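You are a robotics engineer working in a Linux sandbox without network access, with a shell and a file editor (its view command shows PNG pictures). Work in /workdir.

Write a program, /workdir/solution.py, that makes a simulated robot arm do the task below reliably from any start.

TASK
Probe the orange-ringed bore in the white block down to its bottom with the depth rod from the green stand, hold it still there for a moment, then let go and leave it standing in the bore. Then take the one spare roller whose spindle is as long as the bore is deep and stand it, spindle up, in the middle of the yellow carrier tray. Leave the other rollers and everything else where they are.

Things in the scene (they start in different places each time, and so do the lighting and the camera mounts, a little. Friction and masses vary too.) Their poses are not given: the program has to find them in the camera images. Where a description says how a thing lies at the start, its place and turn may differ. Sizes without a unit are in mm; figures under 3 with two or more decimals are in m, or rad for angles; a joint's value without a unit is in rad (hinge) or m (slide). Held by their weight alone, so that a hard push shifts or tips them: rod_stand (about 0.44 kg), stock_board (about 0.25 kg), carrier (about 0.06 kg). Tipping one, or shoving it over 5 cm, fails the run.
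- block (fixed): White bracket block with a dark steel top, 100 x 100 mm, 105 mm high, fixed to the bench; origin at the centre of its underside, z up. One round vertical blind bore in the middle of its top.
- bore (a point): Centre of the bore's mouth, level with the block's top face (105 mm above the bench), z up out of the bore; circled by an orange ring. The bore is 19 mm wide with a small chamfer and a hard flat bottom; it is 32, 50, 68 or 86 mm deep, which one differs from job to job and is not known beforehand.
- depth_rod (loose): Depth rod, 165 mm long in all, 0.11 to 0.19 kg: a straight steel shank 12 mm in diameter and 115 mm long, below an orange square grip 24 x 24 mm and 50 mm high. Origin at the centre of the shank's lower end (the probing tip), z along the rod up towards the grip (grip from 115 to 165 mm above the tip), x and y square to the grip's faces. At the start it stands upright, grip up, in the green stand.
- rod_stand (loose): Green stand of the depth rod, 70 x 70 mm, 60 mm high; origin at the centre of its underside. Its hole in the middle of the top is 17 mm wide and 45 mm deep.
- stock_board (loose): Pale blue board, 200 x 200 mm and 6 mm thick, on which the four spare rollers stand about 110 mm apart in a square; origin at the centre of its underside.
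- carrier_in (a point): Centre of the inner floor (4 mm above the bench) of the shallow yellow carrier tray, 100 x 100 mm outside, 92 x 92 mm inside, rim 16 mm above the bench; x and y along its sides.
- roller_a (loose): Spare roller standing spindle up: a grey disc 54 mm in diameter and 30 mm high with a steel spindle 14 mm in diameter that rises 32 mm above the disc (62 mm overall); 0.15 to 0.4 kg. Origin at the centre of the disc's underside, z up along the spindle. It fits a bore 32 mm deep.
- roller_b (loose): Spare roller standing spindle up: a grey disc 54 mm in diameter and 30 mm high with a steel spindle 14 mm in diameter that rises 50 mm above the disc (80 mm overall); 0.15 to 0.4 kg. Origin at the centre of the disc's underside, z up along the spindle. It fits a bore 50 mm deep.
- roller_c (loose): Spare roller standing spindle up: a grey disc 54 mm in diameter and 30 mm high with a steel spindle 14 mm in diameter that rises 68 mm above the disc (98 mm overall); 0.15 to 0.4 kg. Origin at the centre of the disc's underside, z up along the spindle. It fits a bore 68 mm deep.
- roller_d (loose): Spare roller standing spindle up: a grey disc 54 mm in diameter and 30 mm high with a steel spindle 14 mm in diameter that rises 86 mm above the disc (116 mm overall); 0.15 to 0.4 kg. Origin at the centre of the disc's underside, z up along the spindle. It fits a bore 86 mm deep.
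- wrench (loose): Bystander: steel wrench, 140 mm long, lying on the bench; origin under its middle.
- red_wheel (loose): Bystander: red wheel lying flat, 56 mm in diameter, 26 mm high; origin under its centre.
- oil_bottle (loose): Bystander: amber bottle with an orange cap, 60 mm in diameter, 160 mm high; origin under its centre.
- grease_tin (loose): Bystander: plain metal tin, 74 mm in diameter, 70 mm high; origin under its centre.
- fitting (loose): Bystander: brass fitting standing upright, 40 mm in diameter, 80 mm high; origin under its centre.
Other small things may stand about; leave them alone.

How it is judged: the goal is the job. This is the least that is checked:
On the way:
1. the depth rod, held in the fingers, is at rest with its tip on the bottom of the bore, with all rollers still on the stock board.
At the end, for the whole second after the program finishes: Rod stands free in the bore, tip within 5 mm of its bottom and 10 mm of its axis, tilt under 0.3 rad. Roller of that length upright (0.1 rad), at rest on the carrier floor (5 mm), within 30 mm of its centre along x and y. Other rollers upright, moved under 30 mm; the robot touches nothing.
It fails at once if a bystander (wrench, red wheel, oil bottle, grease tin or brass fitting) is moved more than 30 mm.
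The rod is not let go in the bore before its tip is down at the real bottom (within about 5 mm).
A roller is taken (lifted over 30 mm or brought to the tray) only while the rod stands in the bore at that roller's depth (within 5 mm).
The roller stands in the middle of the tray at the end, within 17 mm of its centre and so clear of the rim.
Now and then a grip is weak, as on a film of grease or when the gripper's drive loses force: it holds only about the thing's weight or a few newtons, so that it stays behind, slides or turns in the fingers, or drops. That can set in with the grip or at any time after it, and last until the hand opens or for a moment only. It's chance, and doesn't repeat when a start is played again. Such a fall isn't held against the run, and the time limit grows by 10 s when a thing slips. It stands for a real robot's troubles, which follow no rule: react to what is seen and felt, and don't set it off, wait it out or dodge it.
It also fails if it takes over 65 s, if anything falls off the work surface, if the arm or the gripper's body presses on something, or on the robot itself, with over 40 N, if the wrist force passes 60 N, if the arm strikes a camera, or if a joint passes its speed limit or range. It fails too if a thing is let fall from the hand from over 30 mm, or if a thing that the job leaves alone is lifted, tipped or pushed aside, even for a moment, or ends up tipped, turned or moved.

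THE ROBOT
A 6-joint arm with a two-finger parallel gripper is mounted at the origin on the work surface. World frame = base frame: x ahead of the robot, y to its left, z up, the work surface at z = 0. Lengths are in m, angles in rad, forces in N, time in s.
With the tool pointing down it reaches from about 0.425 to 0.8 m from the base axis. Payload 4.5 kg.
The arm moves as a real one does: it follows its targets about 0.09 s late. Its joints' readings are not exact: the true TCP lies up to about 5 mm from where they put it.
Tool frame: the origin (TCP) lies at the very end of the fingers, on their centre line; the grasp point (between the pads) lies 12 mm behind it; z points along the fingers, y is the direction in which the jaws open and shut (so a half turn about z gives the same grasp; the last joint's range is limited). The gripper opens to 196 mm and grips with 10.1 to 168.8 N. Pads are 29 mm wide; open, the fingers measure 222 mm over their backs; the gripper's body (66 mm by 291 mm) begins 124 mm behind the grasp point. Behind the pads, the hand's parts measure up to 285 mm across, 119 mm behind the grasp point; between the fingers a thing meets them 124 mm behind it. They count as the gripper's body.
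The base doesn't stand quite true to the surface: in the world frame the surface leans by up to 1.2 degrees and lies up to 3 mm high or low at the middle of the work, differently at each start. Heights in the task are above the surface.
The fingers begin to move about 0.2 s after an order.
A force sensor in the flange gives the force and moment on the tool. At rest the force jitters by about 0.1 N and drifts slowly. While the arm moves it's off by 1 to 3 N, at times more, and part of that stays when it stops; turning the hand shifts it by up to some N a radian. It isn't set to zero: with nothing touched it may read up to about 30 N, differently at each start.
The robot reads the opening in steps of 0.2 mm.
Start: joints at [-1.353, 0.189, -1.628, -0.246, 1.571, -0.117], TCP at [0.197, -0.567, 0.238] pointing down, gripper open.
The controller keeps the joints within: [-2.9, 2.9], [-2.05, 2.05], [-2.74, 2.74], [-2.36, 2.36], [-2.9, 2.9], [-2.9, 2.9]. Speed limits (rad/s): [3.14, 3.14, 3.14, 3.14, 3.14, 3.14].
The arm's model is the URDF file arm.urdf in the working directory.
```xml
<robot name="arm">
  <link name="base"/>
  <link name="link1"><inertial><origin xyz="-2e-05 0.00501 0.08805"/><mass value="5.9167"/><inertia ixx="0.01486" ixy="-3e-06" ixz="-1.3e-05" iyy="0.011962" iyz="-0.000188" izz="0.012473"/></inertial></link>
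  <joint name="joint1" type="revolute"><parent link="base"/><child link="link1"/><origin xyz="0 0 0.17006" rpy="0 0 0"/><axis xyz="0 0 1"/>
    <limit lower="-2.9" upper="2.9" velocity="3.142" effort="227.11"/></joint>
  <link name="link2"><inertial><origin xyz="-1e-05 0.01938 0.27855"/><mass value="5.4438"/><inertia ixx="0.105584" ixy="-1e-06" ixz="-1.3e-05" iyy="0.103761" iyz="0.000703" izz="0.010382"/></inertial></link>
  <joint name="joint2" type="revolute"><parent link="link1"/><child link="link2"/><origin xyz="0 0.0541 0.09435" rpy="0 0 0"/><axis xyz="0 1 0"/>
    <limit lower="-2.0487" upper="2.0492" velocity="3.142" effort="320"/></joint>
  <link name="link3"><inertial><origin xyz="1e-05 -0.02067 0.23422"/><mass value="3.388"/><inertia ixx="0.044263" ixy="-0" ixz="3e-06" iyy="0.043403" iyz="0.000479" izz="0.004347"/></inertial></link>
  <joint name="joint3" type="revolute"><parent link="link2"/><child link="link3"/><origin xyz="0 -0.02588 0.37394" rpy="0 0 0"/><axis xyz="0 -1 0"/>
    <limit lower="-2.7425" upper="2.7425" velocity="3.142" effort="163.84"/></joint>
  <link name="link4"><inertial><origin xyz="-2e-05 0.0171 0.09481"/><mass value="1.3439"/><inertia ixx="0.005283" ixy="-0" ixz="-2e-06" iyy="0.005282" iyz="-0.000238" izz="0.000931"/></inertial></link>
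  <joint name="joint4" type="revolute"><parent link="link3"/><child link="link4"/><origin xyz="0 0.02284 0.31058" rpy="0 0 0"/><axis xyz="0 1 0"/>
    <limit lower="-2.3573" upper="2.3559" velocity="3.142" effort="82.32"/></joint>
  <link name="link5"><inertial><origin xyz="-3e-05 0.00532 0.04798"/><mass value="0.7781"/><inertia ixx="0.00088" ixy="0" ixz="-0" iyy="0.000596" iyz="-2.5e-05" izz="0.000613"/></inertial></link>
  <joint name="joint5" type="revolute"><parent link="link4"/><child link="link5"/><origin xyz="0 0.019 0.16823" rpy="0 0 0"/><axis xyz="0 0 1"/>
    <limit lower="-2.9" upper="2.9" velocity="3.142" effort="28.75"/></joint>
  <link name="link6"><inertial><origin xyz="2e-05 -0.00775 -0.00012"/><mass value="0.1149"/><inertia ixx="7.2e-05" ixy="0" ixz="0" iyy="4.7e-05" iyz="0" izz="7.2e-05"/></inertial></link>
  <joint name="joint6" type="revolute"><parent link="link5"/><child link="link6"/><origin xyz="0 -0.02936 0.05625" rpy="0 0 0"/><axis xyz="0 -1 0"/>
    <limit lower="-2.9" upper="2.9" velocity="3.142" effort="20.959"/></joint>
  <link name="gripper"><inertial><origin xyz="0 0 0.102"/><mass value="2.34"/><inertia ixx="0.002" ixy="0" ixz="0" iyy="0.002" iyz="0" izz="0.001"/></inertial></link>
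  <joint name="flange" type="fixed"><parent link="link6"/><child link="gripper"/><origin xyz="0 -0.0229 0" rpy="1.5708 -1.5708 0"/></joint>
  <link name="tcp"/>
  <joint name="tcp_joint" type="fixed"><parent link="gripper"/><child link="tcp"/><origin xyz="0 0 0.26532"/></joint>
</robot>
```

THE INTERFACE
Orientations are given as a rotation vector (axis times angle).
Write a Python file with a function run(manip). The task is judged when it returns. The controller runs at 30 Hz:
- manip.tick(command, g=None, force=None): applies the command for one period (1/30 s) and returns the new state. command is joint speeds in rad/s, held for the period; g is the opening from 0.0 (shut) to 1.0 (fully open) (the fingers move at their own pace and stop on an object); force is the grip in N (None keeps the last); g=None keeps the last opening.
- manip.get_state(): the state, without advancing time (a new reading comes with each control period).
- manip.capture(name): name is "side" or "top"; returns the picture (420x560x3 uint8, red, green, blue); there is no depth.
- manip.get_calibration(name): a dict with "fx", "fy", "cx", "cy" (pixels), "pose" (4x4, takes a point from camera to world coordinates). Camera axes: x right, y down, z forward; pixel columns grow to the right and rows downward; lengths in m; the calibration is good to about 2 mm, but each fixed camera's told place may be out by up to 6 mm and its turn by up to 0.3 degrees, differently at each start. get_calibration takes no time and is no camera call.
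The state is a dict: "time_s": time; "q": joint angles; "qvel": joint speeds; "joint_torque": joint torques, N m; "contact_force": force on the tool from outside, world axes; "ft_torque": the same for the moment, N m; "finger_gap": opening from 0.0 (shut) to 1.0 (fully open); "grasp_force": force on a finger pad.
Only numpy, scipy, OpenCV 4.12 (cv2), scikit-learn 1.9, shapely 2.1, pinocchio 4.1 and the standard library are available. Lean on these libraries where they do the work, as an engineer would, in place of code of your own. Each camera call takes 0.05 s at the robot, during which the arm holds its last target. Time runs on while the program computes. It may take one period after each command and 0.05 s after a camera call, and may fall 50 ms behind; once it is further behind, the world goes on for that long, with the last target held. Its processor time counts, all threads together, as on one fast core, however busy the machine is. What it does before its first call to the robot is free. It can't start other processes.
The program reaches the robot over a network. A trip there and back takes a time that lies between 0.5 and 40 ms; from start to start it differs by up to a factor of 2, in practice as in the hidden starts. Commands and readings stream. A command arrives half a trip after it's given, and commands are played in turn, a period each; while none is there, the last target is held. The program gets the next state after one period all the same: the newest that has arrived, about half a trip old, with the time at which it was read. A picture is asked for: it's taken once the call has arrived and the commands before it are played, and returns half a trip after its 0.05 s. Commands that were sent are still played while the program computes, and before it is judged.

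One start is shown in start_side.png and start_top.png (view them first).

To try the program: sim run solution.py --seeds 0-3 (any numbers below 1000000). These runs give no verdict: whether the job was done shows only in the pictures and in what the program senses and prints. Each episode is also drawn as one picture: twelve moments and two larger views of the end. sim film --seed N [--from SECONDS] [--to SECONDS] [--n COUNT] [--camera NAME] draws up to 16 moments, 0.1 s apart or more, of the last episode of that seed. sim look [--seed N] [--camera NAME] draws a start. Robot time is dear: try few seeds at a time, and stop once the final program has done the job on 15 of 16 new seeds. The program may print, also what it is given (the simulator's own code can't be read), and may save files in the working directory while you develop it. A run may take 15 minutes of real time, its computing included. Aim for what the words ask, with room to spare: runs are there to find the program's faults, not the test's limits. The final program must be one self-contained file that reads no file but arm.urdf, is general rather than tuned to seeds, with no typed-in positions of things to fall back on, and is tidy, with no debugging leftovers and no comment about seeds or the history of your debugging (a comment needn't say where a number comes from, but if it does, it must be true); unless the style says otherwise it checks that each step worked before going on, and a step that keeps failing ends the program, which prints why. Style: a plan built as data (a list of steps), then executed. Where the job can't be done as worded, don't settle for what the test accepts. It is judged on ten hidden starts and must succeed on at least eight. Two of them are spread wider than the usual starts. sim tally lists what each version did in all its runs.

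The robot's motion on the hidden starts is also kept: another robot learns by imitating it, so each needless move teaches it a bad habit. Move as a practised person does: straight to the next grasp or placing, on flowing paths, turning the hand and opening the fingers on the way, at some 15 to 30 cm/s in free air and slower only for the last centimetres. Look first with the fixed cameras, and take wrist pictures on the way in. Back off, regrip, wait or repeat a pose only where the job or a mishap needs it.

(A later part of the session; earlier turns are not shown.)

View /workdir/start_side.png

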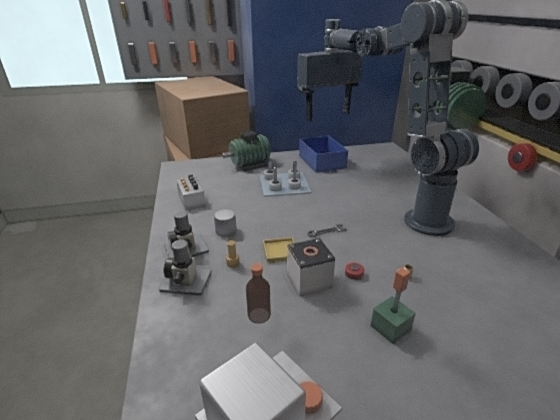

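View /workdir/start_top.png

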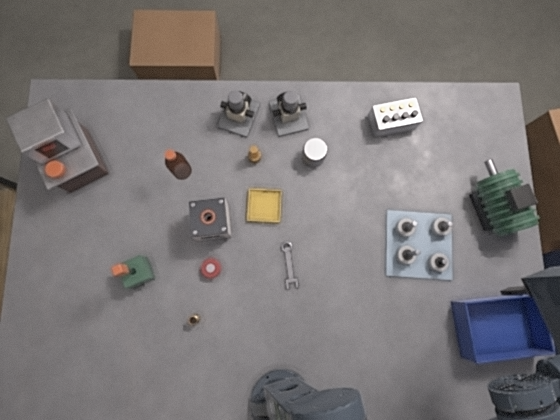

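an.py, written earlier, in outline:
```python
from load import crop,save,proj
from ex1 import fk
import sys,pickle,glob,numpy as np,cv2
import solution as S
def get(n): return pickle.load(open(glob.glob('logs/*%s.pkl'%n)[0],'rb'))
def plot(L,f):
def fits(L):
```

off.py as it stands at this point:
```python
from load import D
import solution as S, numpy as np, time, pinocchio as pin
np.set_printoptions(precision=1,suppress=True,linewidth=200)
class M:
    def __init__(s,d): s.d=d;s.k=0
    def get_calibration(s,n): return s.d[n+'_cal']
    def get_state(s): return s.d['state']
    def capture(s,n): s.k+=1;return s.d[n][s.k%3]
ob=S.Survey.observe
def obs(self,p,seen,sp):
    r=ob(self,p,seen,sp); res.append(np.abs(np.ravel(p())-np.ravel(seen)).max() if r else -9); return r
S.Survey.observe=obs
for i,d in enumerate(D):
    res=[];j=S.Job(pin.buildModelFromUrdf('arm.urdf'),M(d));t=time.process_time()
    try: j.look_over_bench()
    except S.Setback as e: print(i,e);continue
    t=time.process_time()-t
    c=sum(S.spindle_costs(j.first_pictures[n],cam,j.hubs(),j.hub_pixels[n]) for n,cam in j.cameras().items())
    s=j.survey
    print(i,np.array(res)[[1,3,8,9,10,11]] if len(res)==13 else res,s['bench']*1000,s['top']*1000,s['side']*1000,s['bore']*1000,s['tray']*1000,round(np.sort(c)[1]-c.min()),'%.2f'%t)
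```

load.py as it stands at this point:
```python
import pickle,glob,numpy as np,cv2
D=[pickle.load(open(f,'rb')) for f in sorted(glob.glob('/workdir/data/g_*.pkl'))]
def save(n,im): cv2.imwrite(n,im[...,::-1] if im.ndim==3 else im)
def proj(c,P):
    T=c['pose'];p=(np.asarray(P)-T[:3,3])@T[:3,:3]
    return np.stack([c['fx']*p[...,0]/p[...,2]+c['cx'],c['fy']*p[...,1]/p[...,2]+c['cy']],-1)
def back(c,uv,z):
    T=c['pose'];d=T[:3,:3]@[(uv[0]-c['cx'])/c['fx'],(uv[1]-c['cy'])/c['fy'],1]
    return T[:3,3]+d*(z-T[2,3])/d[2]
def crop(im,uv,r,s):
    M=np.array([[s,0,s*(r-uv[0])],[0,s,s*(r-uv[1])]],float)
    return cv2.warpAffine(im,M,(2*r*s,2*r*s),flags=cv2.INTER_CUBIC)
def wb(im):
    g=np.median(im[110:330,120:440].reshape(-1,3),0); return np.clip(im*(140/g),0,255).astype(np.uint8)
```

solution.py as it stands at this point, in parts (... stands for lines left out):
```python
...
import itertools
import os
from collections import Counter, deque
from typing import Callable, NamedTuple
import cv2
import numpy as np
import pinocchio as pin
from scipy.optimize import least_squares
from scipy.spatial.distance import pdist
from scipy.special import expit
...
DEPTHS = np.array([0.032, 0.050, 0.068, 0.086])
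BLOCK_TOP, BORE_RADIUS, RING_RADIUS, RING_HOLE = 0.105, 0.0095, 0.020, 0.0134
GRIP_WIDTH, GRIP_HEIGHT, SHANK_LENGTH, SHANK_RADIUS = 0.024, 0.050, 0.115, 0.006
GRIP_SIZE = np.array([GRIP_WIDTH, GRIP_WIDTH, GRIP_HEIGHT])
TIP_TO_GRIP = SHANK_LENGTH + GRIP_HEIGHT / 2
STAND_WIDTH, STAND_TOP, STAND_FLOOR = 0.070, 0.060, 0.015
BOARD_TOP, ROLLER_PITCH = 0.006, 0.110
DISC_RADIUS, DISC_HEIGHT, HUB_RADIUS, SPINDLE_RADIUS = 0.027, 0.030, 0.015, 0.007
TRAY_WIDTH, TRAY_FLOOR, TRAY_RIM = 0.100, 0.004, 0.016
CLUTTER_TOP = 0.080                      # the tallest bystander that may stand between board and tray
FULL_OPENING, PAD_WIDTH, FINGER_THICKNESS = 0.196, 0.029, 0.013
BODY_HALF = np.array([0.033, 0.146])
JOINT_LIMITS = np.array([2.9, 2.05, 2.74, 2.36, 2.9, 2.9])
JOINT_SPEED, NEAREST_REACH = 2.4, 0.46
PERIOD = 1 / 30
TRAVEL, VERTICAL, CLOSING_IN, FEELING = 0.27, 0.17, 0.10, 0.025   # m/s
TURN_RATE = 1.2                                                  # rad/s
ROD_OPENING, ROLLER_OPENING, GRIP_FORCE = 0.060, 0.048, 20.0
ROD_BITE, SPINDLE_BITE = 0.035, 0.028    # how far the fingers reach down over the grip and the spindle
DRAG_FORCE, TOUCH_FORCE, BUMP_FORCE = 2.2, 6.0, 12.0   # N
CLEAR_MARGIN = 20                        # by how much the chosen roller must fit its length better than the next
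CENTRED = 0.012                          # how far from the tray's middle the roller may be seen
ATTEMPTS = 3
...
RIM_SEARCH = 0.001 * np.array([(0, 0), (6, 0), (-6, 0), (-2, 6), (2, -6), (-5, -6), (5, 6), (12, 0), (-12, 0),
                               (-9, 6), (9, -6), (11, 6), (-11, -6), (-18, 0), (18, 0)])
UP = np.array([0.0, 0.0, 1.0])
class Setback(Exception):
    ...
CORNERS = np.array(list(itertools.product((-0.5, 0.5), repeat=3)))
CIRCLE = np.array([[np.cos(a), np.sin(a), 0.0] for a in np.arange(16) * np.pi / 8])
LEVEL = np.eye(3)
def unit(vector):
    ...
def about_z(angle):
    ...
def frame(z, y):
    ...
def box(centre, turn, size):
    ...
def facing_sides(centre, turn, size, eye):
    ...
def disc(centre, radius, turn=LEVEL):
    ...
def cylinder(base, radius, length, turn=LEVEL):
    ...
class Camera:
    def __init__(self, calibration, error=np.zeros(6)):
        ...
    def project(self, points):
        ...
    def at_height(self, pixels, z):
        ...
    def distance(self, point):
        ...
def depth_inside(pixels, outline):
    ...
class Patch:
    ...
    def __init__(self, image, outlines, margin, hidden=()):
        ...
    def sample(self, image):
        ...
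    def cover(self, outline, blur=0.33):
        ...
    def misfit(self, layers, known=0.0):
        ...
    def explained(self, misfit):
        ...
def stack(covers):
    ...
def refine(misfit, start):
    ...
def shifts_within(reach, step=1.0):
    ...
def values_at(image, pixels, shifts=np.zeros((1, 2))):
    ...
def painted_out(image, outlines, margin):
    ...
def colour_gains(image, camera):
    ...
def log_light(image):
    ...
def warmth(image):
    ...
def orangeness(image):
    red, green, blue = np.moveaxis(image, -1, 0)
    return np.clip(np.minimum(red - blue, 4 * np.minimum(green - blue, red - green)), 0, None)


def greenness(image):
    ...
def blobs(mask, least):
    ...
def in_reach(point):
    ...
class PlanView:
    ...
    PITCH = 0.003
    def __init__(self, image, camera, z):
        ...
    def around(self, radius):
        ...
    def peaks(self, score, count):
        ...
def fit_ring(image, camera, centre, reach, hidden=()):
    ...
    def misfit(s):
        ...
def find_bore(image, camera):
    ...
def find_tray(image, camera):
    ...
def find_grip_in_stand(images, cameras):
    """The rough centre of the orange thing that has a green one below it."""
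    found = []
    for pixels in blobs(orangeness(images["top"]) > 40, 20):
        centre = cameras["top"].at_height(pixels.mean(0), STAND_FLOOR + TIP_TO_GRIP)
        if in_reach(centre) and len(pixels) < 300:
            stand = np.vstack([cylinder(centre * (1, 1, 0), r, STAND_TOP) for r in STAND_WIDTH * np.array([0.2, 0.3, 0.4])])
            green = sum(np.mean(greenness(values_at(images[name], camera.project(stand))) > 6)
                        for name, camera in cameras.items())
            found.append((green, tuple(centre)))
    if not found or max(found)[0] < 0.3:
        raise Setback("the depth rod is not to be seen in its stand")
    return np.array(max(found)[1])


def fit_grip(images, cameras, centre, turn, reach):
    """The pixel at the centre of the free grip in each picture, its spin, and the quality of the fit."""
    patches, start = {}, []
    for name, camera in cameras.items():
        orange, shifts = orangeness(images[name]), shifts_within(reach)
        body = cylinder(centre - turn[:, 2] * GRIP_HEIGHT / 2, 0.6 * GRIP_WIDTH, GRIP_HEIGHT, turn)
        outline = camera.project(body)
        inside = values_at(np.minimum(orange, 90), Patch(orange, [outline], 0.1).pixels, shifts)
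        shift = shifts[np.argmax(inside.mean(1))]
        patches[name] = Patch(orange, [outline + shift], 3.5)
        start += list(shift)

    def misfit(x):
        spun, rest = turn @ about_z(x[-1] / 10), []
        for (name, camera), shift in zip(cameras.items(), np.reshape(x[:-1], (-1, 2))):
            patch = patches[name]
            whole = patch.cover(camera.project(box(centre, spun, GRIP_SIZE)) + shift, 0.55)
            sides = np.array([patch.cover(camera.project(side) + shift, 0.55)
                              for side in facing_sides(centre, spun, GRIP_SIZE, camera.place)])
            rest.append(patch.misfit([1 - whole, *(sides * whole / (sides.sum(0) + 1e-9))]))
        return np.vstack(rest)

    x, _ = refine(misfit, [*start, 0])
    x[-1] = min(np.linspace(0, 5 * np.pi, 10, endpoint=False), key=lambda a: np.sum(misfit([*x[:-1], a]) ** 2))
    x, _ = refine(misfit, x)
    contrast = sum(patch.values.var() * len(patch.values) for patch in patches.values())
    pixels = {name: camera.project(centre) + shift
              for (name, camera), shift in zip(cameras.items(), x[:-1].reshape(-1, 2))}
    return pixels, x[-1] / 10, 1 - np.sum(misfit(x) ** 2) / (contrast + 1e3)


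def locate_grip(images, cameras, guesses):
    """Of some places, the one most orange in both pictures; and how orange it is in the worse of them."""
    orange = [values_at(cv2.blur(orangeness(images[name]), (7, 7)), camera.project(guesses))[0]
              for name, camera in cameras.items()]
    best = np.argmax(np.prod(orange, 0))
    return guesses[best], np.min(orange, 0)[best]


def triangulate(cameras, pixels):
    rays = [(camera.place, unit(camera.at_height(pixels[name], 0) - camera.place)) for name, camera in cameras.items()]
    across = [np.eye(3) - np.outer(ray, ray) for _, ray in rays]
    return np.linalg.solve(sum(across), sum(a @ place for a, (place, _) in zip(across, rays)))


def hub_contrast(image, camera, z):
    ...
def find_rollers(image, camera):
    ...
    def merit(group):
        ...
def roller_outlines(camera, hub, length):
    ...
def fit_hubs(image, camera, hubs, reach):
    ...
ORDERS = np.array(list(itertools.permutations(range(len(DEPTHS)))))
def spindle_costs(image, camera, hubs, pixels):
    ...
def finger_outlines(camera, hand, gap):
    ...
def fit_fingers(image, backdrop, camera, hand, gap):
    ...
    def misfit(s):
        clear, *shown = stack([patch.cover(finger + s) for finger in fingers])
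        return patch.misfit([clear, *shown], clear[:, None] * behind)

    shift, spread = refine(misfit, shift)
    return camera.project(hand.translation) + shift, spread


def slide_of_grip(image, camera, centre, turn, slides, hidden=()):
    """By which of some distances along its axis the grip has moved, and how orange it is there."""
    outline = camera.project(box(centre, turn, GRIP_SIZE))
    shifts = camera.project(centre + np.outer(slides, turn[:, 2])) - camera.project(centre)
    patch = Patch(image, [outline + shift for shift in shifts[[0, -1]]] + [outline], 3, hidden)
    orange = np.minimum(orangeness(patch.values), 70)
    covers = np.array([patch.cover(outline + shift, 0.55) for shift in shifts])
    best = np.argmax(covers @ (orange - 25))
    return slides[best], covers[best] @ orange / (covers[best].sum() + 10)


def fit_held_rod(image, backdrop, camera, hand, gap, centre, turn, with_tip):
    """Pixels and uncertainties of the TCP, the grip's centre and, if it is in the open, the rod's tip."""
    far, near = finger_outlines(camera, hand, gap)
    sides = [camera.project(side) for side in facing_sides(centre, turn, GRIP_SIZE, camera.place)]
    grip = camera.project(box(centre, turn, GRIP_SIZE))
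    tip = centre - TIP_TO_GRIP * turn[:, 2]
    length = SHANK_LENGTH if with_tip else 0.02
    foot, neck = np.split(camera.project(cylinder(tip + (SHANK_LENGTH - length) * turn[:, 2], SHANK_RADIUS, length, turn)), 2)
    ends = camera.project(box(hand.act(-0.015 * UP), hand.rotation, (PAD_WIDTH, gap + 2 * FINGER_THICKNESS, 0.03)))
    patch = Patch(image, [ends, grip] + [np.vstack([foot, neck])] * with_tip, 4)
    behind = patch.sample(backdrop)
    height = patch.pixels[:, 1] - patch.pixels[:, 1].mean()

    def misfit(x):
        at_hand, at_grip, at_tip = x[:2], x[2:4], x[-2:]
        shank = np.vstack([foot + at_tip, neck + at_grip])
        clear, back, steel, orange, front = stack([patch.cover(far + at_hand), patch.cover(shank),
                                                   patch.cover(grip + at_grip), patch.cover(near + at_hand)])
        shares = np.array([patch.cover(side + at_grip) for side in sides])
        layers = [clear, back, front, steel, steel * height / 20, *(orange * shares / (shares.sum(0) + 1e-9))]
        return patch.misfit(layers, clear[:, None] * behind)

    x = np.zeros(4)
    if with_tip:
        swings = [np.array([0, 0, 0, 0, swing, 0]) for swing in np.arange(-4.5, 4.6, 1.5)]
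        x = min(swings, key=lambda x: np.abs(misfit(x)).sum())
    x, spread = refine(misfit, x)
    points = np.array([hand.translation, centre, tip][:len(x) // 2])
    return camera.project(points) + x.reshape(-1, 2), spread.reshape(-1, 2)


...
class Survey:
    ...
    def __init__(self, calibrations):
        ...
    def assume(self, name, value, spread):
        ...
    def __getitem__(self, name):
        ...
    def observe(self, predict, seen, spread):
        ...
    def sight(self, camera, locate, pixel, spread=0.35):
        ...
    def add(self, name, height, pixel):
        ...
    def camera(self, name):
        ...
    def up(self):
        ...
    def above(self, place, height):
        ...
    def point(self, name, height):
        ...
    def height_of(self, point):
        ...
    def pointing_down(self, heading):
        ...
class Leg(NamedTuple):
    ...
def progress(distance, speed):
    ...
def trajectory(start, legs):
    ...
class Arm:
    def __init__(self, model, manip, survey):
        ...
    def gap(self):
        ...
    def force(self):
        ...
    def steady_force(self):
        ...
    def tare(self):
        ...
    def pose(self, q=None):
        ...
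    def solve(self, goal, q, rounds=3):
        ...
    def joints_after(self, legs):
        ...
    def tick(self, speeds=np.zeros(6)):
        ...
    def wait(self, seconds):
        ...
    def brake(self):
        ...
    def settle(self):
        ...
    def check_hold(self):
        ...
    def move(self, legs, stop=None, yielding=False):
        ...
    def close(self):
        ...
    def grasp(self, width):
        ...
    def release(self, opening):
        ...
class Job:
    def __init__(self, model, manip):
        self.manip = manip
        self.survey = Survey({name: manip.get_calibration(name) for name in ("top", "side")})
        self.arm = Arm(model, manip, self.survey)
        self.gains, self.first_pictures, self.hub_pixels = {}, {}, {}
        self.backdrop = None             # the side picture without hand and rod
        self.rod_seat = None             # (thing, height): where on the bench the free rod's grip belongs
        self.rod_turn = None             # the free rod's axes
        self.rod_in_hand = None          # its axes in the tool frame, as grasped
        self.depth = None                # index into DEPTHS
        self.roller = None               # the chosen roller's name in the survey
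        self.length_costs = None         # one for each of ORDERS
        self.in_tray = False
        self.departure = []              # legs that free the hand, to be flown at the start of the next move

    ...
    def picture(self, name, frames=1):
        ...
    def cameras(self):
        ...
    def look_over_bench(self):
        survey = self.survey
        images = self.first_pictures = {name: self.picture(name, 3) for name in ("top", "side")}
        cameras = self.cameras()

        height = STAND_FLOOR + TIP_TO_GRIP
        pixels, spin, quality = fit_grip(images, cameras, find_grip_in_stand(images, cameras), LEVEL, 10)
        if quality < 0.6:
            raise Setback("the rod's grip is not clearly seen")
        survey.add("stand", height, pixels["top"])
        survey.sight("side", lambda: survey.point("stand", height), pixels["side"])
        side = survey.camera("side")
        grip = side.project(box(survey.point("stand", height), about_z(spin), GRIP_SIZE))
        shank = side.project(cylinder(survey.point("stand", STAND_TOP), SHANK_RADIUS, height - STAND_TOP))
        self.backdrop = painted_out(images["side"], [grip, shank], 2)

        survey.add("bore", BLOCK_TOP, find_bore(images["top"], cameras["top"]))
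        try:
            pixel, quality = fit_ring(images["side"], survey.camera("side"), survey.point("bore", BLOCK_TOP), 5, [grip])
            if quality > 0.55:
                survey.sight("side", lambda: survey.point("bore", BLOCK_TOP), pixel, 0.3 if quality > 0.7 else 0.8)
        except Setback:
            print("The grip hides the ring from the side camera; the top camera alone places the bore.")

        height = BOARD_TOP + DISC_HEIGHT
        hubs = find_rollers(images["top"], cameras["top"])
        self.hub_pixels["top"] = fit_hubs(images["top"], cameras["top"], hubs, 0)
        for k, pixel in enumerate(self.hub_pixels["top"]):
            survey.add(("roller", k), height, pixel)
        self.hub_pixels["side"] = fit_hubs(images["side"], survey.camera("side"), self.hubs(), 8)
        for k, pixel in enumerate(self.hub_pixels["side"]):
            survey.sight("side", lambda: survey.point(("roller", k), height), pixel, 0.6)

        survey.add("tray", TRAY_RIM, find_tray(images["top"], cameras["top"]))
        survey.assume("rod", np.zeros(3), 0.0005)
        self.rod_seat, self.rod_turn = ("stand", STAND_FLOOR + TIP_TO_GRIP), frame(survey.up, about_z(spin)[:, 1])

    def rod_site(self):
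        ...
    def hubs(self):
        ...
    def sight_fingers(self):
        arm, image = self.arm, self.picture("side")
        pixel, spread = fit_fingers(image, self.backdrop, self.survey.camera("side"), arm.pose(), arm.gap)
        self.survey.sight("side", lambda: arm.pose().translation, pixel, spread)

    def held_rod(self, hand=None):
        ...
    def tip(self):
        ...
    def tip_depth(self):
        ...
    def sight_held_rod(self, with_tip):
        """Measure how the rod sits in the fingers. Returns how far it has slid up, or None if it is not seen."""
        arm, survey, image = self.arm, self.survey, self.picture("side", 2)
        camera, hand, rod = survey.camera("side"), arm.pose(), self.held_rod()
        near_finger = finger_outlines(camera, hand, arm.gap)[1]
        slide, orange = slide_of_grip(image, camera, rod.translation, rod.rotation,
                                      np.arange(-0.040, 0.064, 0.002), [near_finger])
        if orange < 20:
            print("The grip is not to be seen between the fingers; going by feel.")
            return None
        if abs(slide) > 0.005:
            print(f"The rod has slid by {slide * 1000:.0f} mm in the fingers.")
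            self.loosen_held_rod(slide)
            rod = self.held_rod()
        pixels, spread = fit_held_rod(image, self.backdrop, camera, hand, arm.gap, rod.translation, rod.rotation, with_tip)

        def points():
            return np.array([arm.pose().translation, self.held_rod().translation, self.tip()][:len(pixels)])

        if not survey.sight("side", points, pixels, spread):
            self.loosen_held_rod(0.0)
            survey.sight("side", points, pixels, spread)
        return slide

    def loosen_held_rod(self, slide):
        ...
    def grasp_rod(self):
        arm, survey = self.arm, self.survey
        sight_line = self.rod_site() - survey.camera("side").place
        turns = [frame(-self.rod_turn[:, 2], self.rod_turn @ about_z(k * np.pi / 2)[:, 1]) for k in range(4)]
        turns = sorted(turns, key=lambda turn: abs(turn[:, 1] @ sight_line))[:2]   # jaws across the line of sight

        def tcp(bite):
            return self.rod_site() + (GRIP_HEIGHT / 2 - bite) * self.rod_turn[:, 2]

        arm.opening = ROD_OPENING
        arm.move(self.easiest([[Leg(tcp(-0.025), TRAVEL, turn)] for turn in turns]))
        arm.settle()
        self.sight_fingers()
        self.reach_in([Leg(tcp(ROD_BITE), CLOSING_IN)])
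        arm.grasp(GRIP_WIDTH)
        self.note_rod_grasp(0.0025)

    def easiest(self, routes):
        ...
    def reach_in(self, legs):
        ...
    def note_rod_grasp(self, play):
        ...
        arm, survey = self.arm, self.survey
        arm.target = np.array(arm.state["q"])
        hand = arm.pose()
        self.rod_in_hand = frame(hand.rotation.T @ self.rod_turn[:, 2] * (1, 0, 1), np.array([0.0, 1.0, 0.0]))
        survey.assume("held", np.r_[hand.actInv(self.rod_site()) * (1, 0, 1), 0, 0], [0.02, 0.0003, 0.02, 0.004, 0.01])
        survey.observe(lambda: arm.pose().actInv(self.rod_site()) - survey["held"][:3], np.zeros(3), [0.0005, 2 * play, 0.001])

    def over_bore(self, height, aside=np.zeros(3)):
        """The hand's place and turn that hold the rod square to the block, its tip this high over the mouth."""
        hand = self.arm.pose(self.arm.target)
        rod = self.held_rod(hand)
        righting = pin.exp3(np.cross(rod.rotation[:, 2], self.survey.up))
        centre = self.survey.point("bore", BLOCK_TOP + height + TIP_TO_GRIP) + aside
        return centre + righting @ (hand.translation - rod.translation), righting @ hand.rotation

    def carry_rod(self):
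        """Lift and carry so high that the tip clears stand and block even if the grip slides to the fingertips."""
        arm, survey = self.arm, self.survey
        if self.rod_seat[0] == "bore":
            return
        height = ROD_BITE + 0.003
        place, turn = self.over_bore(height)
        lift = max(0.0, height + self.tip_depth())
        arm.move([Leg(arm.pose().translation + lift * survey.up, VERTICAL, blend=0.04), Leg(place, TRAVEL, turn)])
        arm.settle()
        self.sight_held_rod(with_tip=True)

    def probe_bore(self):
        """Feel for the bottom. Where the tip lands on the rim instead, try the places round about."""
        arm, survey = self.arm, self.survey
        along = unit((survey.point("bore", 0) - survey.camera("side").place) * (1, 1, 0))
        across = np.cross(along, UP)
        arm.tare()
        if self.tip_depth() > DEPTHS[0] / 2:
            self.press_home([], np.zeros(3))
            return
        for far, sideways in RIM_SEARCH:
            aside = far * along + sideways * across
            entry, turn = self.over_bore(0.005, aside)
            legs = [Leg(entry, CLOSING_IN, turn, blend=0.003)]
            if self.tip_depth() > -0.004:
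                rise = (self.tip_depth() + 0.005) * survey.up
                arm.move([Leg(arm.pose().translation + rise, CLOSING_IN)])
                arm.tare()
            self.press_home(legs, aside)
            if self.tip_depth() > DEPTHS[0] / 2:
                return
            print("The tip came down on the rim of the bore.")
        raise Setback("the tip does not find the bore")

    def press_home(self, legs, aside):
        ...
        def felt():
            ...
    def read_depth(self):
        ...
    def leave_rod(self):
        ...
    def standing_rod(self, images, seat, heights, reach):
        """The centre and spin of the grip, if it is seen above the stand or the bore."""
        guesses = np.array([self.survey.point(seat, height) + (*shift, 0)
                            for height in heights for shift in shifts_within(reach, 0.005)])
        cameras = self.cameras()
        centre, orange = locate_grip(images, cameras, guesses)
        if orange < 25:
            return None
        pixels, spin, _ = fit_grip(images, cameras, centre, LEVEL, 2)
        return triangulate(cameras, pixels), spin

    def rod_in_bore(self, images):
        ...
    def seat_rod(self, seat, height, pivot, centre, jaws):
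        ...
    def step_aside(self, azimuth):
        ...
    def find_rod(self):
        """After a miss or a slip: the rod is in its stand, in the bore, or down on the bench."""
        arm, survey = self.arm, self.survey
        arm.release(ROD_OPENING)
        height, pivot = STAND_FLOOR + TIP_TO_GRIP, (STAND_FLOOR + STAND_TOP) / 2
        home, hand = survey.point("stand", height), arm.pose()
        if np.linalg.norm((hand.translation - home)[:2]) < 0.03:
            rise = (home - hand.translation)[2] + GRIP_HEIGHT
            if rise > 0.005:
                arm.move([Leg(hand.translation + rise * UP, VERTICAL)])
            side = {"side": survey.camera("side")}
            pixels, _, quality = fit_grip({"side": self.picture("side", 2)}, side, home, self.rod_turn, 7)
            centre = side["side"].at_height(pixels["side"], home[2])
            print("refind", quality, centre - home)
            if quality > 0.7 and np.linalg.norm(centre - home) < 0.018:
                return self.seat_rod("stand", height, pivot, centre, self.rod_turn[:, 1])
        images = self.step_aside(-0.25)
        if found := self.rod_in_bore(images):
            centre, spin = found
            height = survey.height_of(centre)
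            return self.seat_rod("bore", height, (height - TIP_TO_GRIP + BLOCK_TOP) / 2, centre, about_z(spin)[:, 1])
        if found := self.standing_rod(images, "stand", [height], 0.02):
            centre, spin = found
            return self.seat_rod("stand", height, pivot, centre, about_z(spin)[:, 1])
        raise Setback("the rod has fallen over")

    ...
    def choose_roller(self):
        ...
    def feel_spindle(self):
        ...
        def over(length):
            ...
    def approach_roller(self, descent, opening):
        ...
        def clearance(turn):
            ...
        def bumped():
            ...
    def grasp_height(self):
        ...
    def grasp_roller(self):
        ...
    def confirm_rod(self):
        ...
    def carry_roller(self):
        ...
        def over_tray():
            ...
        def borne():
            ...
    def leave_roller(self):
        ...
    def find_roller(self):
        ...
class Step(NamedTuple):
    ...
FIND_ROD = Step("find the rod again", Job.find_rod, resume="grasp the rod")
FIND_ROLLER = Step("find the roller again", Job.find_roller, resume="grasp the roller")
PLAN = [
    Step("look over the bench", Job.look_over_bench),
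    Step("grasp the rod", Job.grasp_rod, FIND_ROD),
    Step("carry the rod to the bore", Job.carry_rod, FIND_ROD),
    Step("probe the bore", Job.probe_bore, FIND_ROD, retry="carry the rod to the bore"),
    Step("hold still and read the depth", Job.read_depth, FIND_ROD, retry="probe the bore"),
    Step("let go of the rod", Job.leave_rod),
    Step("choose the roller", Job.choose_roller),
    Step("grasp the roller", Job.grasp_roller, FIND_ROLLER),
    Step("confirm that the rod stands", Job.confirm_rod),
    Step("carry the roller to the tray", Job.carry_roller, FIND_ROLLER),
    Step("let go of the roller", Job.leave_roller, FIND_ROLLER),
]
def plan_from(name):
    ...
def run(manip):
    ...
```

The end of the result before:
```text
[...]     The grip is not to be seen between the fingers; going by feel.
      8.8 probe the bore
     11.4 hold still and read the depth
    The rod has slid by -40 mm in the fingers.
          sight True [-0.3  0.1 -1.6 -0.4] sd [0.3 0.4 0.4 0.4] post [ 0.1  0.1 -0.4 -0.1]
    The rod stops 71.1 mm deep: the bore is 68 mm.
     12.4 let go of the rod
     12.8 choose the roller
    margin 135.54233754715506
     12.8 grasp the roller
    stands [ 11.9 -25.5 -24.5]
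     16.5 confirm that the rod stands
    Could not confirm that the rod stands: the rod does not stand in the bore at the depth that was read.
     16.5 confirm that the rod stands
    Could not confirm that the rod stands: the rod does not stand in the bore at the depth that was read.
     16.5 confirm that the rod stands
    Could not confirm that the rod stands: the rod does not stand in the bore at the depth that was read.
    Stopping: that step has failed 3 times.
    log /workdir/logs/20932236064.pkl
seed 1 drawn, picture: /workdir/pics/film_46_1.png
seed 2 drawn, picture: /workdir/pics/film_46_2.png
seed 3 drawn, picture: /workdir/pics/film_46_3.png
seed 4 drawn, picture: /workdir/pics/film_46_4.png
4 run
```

```bash
cd /workdir; python an.py 20932236064 20935298486 20937128039 20936671285; python - <<'E'
from an import *
L=get(20932236064)
o=[]
for n,k,s,im in L['pics'][6:]:
    print(n,k);o.append(crop(im,proj(L['cal'][n],np.array([.59,.17,.19])),55,4))
o+=[o[0]*0]*(-len(o)%4)
save('/tmp/a.png',np.vstack([np.hstack(o[i:i+4]) for i in range(0,len(o),4)]))
E
```

View /tmp/a.png

View /tmp/p.png

View /tmp/f.png

```text
side 128
side 247
side 247
side 327
side 327
top 455
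side 455
```

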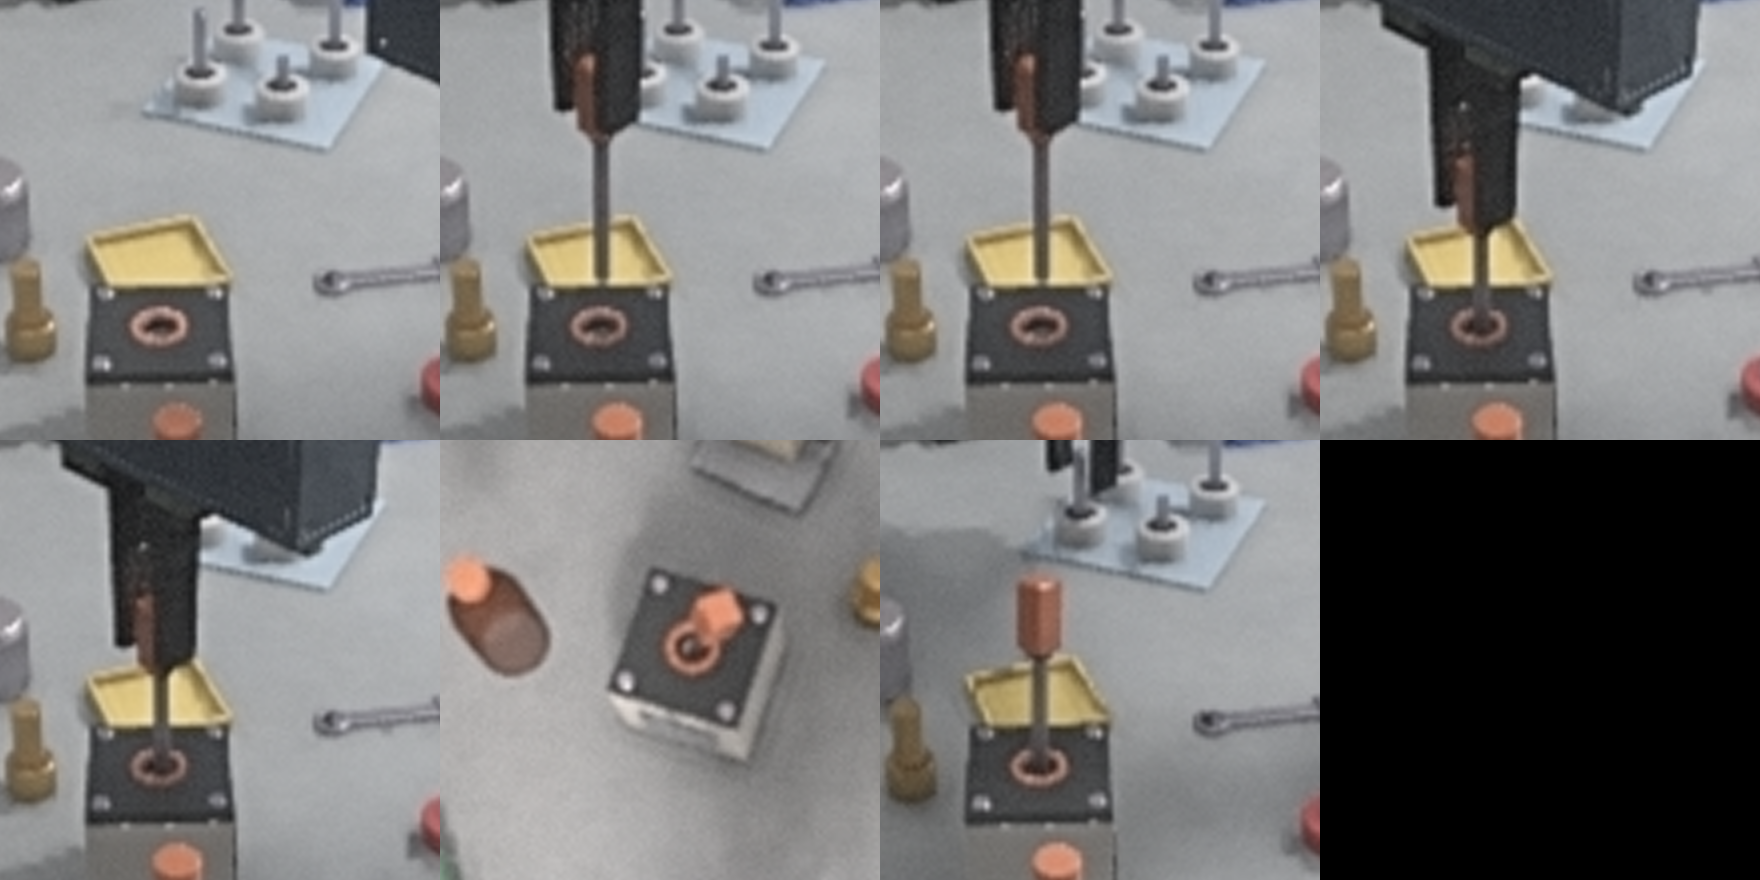

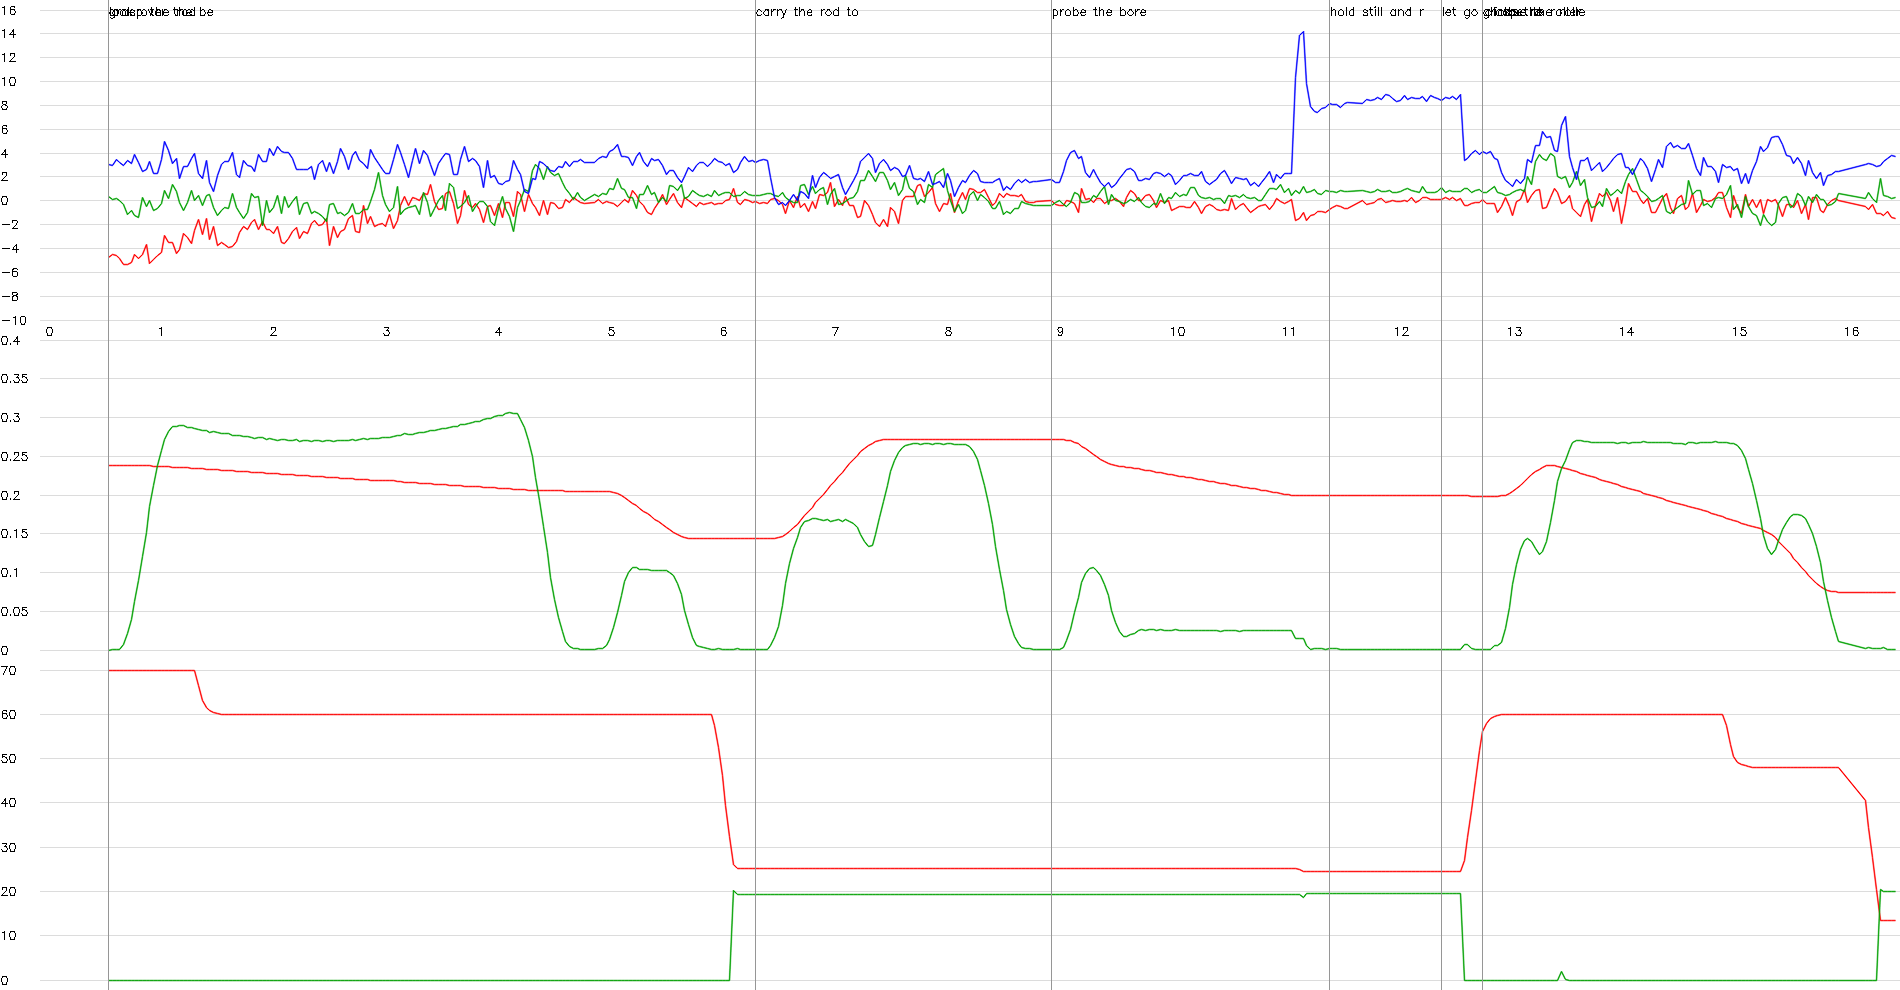

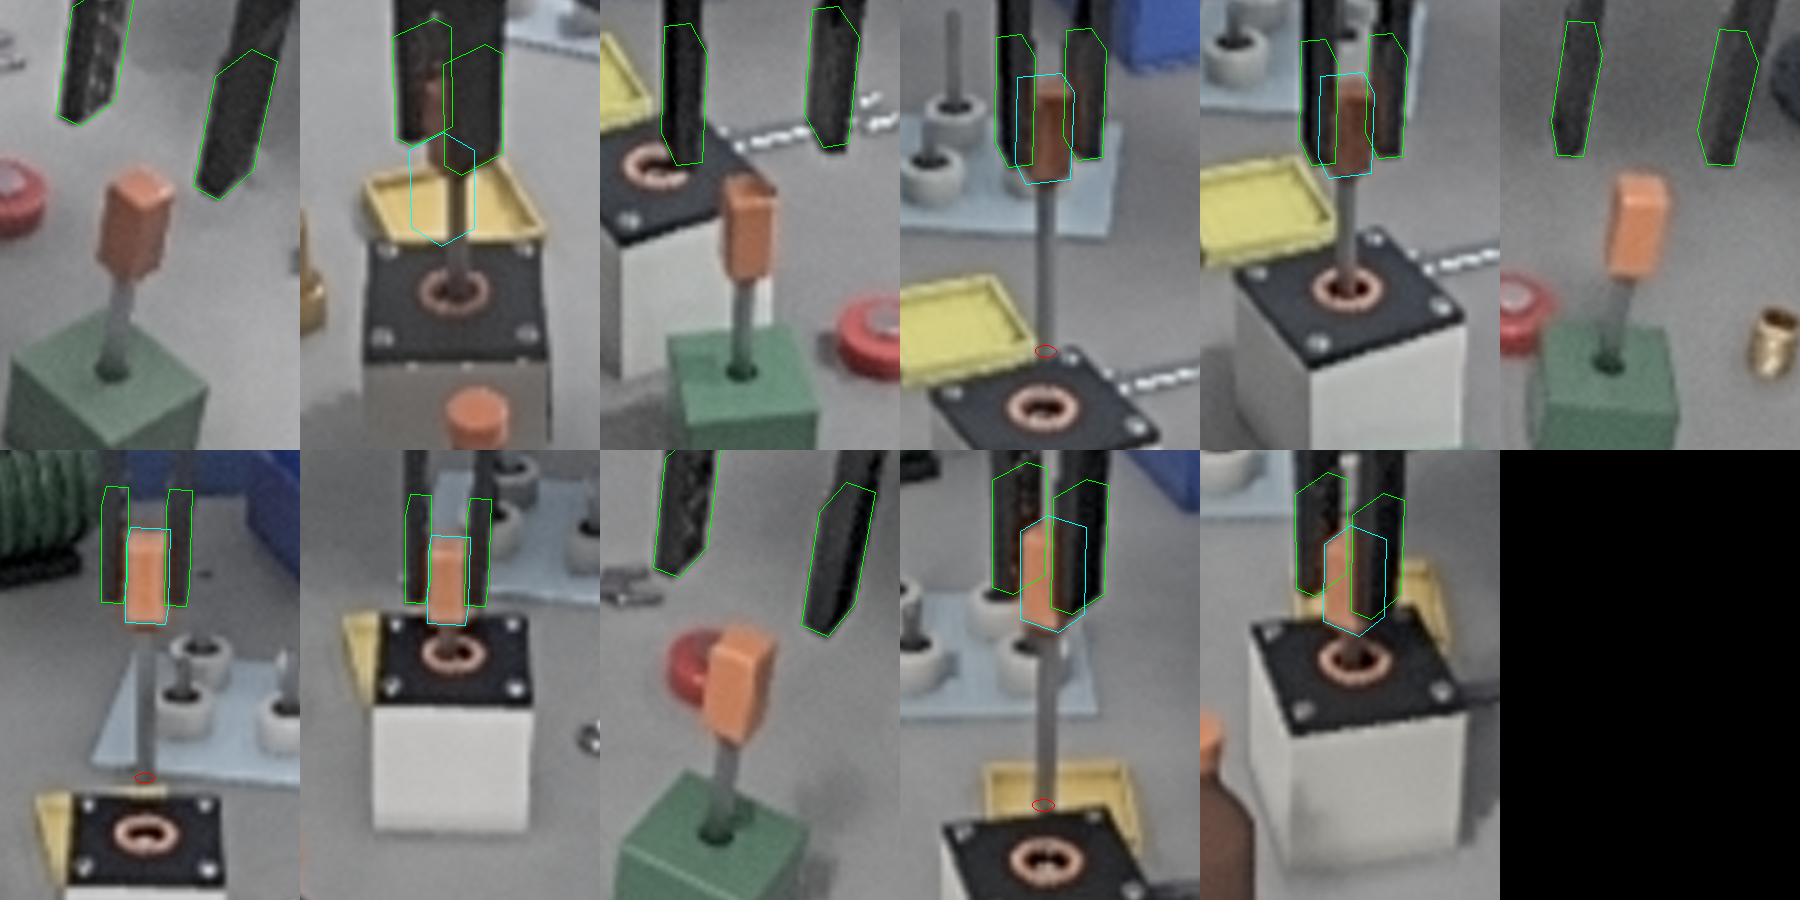

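```bash
cd /workdir; python - <<'E'
s=open('base.txt').read()
def rep(a,b):
    global s
    assert a in s,a
    s=s.replace(a,b)
def between(a,b,new):
    global s
    i=s.index(a);j=s.index(b,i);s=s[:i]+new+s[j:]
rep('''    red, green, blue = np.moveaxis(image, -1, 0)
    return np.clip(np.minimum(red - blue, 4 * np.minimum(green - blue, red - green)), 0, None)
''','''    """About 1 on the grip, in light or shade; low on yellow, red and grey things."""
    red, green, blue = np.moveaxis(image, -1, 0)
    return np.clip(5 * np.minimum(red - green, 3 * (green - blue)) / (red + green + 30), 0, 1)
''')
rep('orangeness(images["top"]) > 40, 20','orangeness(images["top"]) > 0.45, 20')
between("def fit_grip(","def locate_grip",'''def fit_grip(images, cameras, centre, turn, reach):
    """The pixel at the centre of the free grip in each picture, its spin, and how orange it is."""
    body = cylinder(centre - turn[:, 2] * GRIP_HEIGHT / 2, 0.6 * GRIP_WIDTH, GRIP_HEIGHT, turn)
    views, start, orange = [], [], []
    for name, camera in cameras.items():
        image, outline, shifts = images[name], camera.project(body), shifts_within(reach)
        inside = values_at(orangeness(image), Patch(image, [outline], 0.1).pixels, shifts).mean(1)
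        shift = shifts[np.argmax(inside)]
        patch = Patch(image, [outline + shift], 2.5)
        views.append((camera, patch, patch.sample(painted_out(image, [outline + shift], 2.5))))
        start += list(shift)
        orange.append(inside.max())

    def misfit(x):
        spun, rest = turn @ about_z(x[-1] / 10), []
        for (camera, patch, behind), shift in zip(views, np.reshape(x[:-1], (-1, 2))):
            whole = patch.cover(camera.project(box(centre, spun, GRIP_SIZE)) + shift, 0.4)
            sides = np.array([patch.cover(camera.project(side) + shift, 0.4)
                              for side in facing_sides(centre, spun, GRIP_SIZE, camera.place)])
            rest.append(patch.misfit([1 - whole, *(sides * whole / (sides.sum(0) + 1e-9))], (1 - whole)[:, None] * behind))
        return np.vstack(rest)

    x = np.array([*start, 0.0])
    for _ in range(2):
        x[-1] = min(np.linspace(0, 5 * np.pi, 10, endpoint=False), key=lambda a: np.abs(misfit([*x[:-1], a])).sum())
        x, _ = refine(misfit, x)
    pixels = {name: camera.project(centre) + shift
              for (name, camera), shift in zip(cameras.items(), x[:-1].reshape(-1, 2))}
    return pixels, x[-1] / 10, min(orange)


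''')
between("def locate_grip","def triangulate",'''def new_orange(image, backdrop):
    return cv2.blur(orangeness(image) * (1 - 0.7 * orangeness(backdrop)), (7, 7))


def locate_grip(images, backdrops, cameras, guesses):
    """Of some places, the one most newly orange in both pictures; and how much so in the worse of them."""
    orange = [values_at(new_orange(images[name], backdrops[name]), camera.project(guesses))[0]
              for name, camera in cameras.items()]
    best = np.argmax(np.prod(orange, 0))
    return guesses[best], np.min(orange, 0)[best]


''')
between("def slide_of_grip","def fit_held_rod",'''def slide_of_grip(image, backdrop, camera, hand, gap, centre, turn):
    """How far the held grip has slid up along its axis; None if it is not to be seen."""
    slides = np.arange(-0.040, 0.064, 0.002)
    outlines = [camera.project(box(centre + slide * turn[:, 2], turn, GRIP_SIZE)) for slide in slides]
    patch = Patch(image, [np.vstack([outlines[0], outlines[-1]])], 2)
    seen, behind = orangeness(patch.values), orangeness(patch.sample(backdrop))
    far, near = (patch.cover(finger) for finger in finger_outlines(camera, hand, gap))
    costs = []
    for cover in [patch.cover(outline, 0.5) for outline in outlines] + [0.0]:
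        clear, _, grip, _ = stack([far, cover, near])
        costs.append(np.sum((seen - 0.9 * grip - clear * behind) ** 2))
    best = np.argmin(costs[:-1])
    return slides[best] if costs[best] < costs[-1] - 8 else None


''')
open('base.txt','w').write(s)
s=open('job.txt').read()
rep("self.backdrop = None             # the side picture without hand and rod","self.backdrops = {}              # the first pictures with the rod painted out")
rep('''        pixels, spin, quality = fit_grip(images, cameras, find_grip_in_stand(images, cameras), LEVEL, 10)
        if quality < 0.6:''','''        pixels, spin, orange = fit_grip(images, cameras, find_grip_in_stand(images, cameras), LEVEL, 10)
        if orange < 0.35:''')
between('        side = survey.camera("side")\n','\n        survey.add("bore"','''        grip = box(survey.point("stand", height), about_z(spin), GRIP_SIZE)
        shank = cylinder(survey.point("stand", STAND_TOP), SHANK_RADIUS, height - STAND_TOP)
        for name, camera in self.cameras().items():
            self.backdrops[name] = painted_out(images[name], [camera.project(grip), camera.project(shank)], 2)
''')
rep('''            pixel, quality = fit_ring(images["side"], survey.camera("side"), survey.point("bore", BLOCK_TOP), 5, [grip])''','''            side = survey.camera("side")
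            pixel, quality = fit_ring(images["side"], side, survey.point("bore", BLOCK_TOP), 5, [side.project(grip)])''')
rep("fit_fingers(image, self.backdrop,",'fit_fingers(image, self.backdrops["side"],')
between('        near_finger = ','            print("The grip is not','''        view = image, self.backdrops["side"], camera, hand, arm.gap
        slide = slide_of_grip(*view, rod.translation, rod.rotation)
        if slide is None:
''')
rep("fit_held_rod(image, self.backdrop, camera, hand, arm.gap, rod","fit_held_rod(*view, rod")
rep("locate_grip(images, cameras, guesses)\n        if orange < 25:","locate_grip(images, self.backdrops, cameras, guesses)\n        if orange < 0.35:")
rep("pixels, _, quality = fit_grip({","pixels, _, orange = fit_grip({")
rep('print("refind", quality, centre - home)\n            if quality > 0.7','print("refind", orange, centre - home)\n            if orange > 0.5')
between("    def over_bore","    def carry_rod",'''    def over_bore(self, height, aside=np.zeros(3), spin=0.0):
        """The hand's place and turn that hold the rod square to the block, its tip this high over the mouth."""
        hand, up = self.arm.pose(self.arm.target), self.survey.up
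        rod = self.held_rod(hand)
        righting = pin.exp3(spin * up) @ pin.Quaternion.FromTwoVectors(rod.rotation[:, 2], up).matrix()
        centre = self.survey.point("bore", BLOCK_TOP + height + TIP_TO_GRIP) + aside
        return centre + righting @ (hand.translation - rod.translation), righting @ hand.rotation

    def line_of_sight(self, point):
        """The level direction in which the side camera looks at a point."""
        return unit((point - self.survey.camera("side").place) * (1, 1, 0))

''')
rep('''        place, turn = self.over_bore(height)
''','''        jaws, along = arm.pose().rotation[:, 1], self.line_of_sight(survey.point("bore", 0))
        spin = np.arctan((jaws @ along) / (np.cross(along, jaws) @ UP))   # shows the camera the grip between the fingers
        place, turn = self.over_bore(height, spin=spin)
''')
rep('along = unit((survey.point("bore", 0) - survey.camera("side").place) * (1, 1, 0))','along = self.line_of_sight(survey.point("bore", 0))')
rep('sight_line = self.rod_site() - survey.camera("side").place','sight_line = self.line_of_sight(self.rod_site())')
open('job.txt','w').write(s)
E
cat base.txt job.txt > solution.py; OMP_NUM_THREADS=1 python off.py | cut -c1-60 | grep -v '^[0-9]* \[0\.'
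cat > t7.py <<'E'
from load import D
import solution as S, numpy as np,time
from an import get
np.set_printoptions(precision=2,suppress=True,linewidth=200)
for i,d in enumerate(D):
    cams={n:S.Camera(d[n+'_cal']) for n in('top','side')};ims={}
    for n in cams: im=np.mean(d[n],0,dtype=np.float32);ims[n]=im*S.colour_gains(im,cams[n])
    c=S.find_grip_in_stand(ims,cams);t=time.process_time()
    p,a,o=S.fit_grip(ims,cams,c,S.LEVEL,10);t=time.process_time()-t
    print(i,[round(np.degrees(x)%90) for x in [a]+[S.fit_grip(ims,{n:cams[n]},c,S.LEVEL,10)[1] for n in cams]],'%.2f %.2f'%(o,t),p['side']-cams['side'].project(cams['top'].at_height(p['top'],.155)))
for n in (20932236064,20935298486,20937128039,20936671285):
    for x in get(n)['notes']:
        if x[0]=='fit_held_rod': print(n,S.slide_of_grip(*x[1][:7]))
E
OMP_NUM_THREADS=1 python t7.py
```

```text
31 the rod's grip is not clearly seen
0 [80, 88, 71] 0.51 0.10 [-2.58 -0.7 ]
1 [15, 21, 13] 0.56 0.10 [ 3.06 -2.56]
2 [73, 78, 71] 0.56 0.09 [-0.07  1.15]
3 [46, 42, 47] 0.58 0.10 [0.74 1.56]
4 [74, 75, 73] 0.62 0.06 [-0.05 -1.51]
5 [36, 21, 39] 0.50 0.06 [-1.78 -0.29]
6 [84, 0, 82] 0.62 0.08 [-0.09  0.47]
7 [54, 54, 53] 0.45 0.08 [ 2.  -1.3]
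8 [83, 80, 87] 0.56 0.07 [-0.55 -1.1 ]
9 [16, 22, 15] 0.52 0.07 [1.88 3.39]
10 [13, 15, 12] 0.62 0.06 [1.7  0.53]
11 [67, 74, 67] 0.40 0.07 [-5.14  2.27]
12 [55, 50, 55] 0.65 0.07 [0.17 1.93]
13 [16, 18, 12] 0.43 0.07 [ 2.97 -4.77]
14 [47, 34, 48] 0.67 0.06 [ 1.11 -0.45]
15 [81, 86, 80] 0.55 0.05 [-2.6  -3.23]
16 [26, 18, 34] 0.63 0.06 [-3.23  0.04]
17 [16, 16, 17] 0.66 0.10 [-3.85  0.5 ]
18 [47, 52, 62] 0.65 0.11 [1.83 0.91]
19 [54, 56, 54] 0.70 0.10 [-2.02 -1.68]
20 [78, 83, 75] 0.61 0.07 [-2.51  2.27]
21 [30, 27, 31] 0.59 0.06 [ 2.06 -1.19]
22 [62, 59, 63] 0.54 0.06 [0.76 1.47]
23 [31, 29, 40] 0.46 0.08 [-4.1  -2.84]
24 [13, 10, 14] 0.68 0.07 [0.63 0.76]
25 [73, 78, 73] 0.68 0.06 [0.83 2.68]
26 [36, 21, 38] 0.57 0.06 [-3.97  3.55]
27 [10, 12, 10] 0.68 0.07 [ 5.01 -1.29]
28 [27, 25, 43] 0.75 0.08 [-3.26 -1.51]
29 [58, 57, 59] 0.60 0.09 [-0.14  5.39]
30 [84, 85, 84] 0.66 0.07 [-4.58  2.31]
31 [38, 37, 40] 0.34 0.07 [-3.02 -2.48]
32 [70, 70, 70] 0.67 0.07 [ 5.11 -4.82]
33 [67, 78, 56] 0.53 0.07 [0.1  1.26]
34 [73, 74, 72] 0.65 0.06 [ 0.08 -1.6 ]
35 [7, 5, 8] 0.60 0.06 [0.89 1.96]
36 [4, 8, 3] 0.56 0.07 [0.16 2.83]
37 [22, 20, 23] 0.64 0.06 [ 0.61 -1.51]
38 [24, 23, 25] 0.58 0.06 [1.42 2.82]
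39 [83, 78, 85] 0.62 0.08 [-1.39 -1.41]
20932236064 None
20935298486 -0.001999999999999967
20935298486 3.469446951953614e-17
20937128039 3.469446951953614e-17
20937128039 -0.003999999999999969
20936671285 0.004000000000000038
20936671285 0.00600000000000004
```

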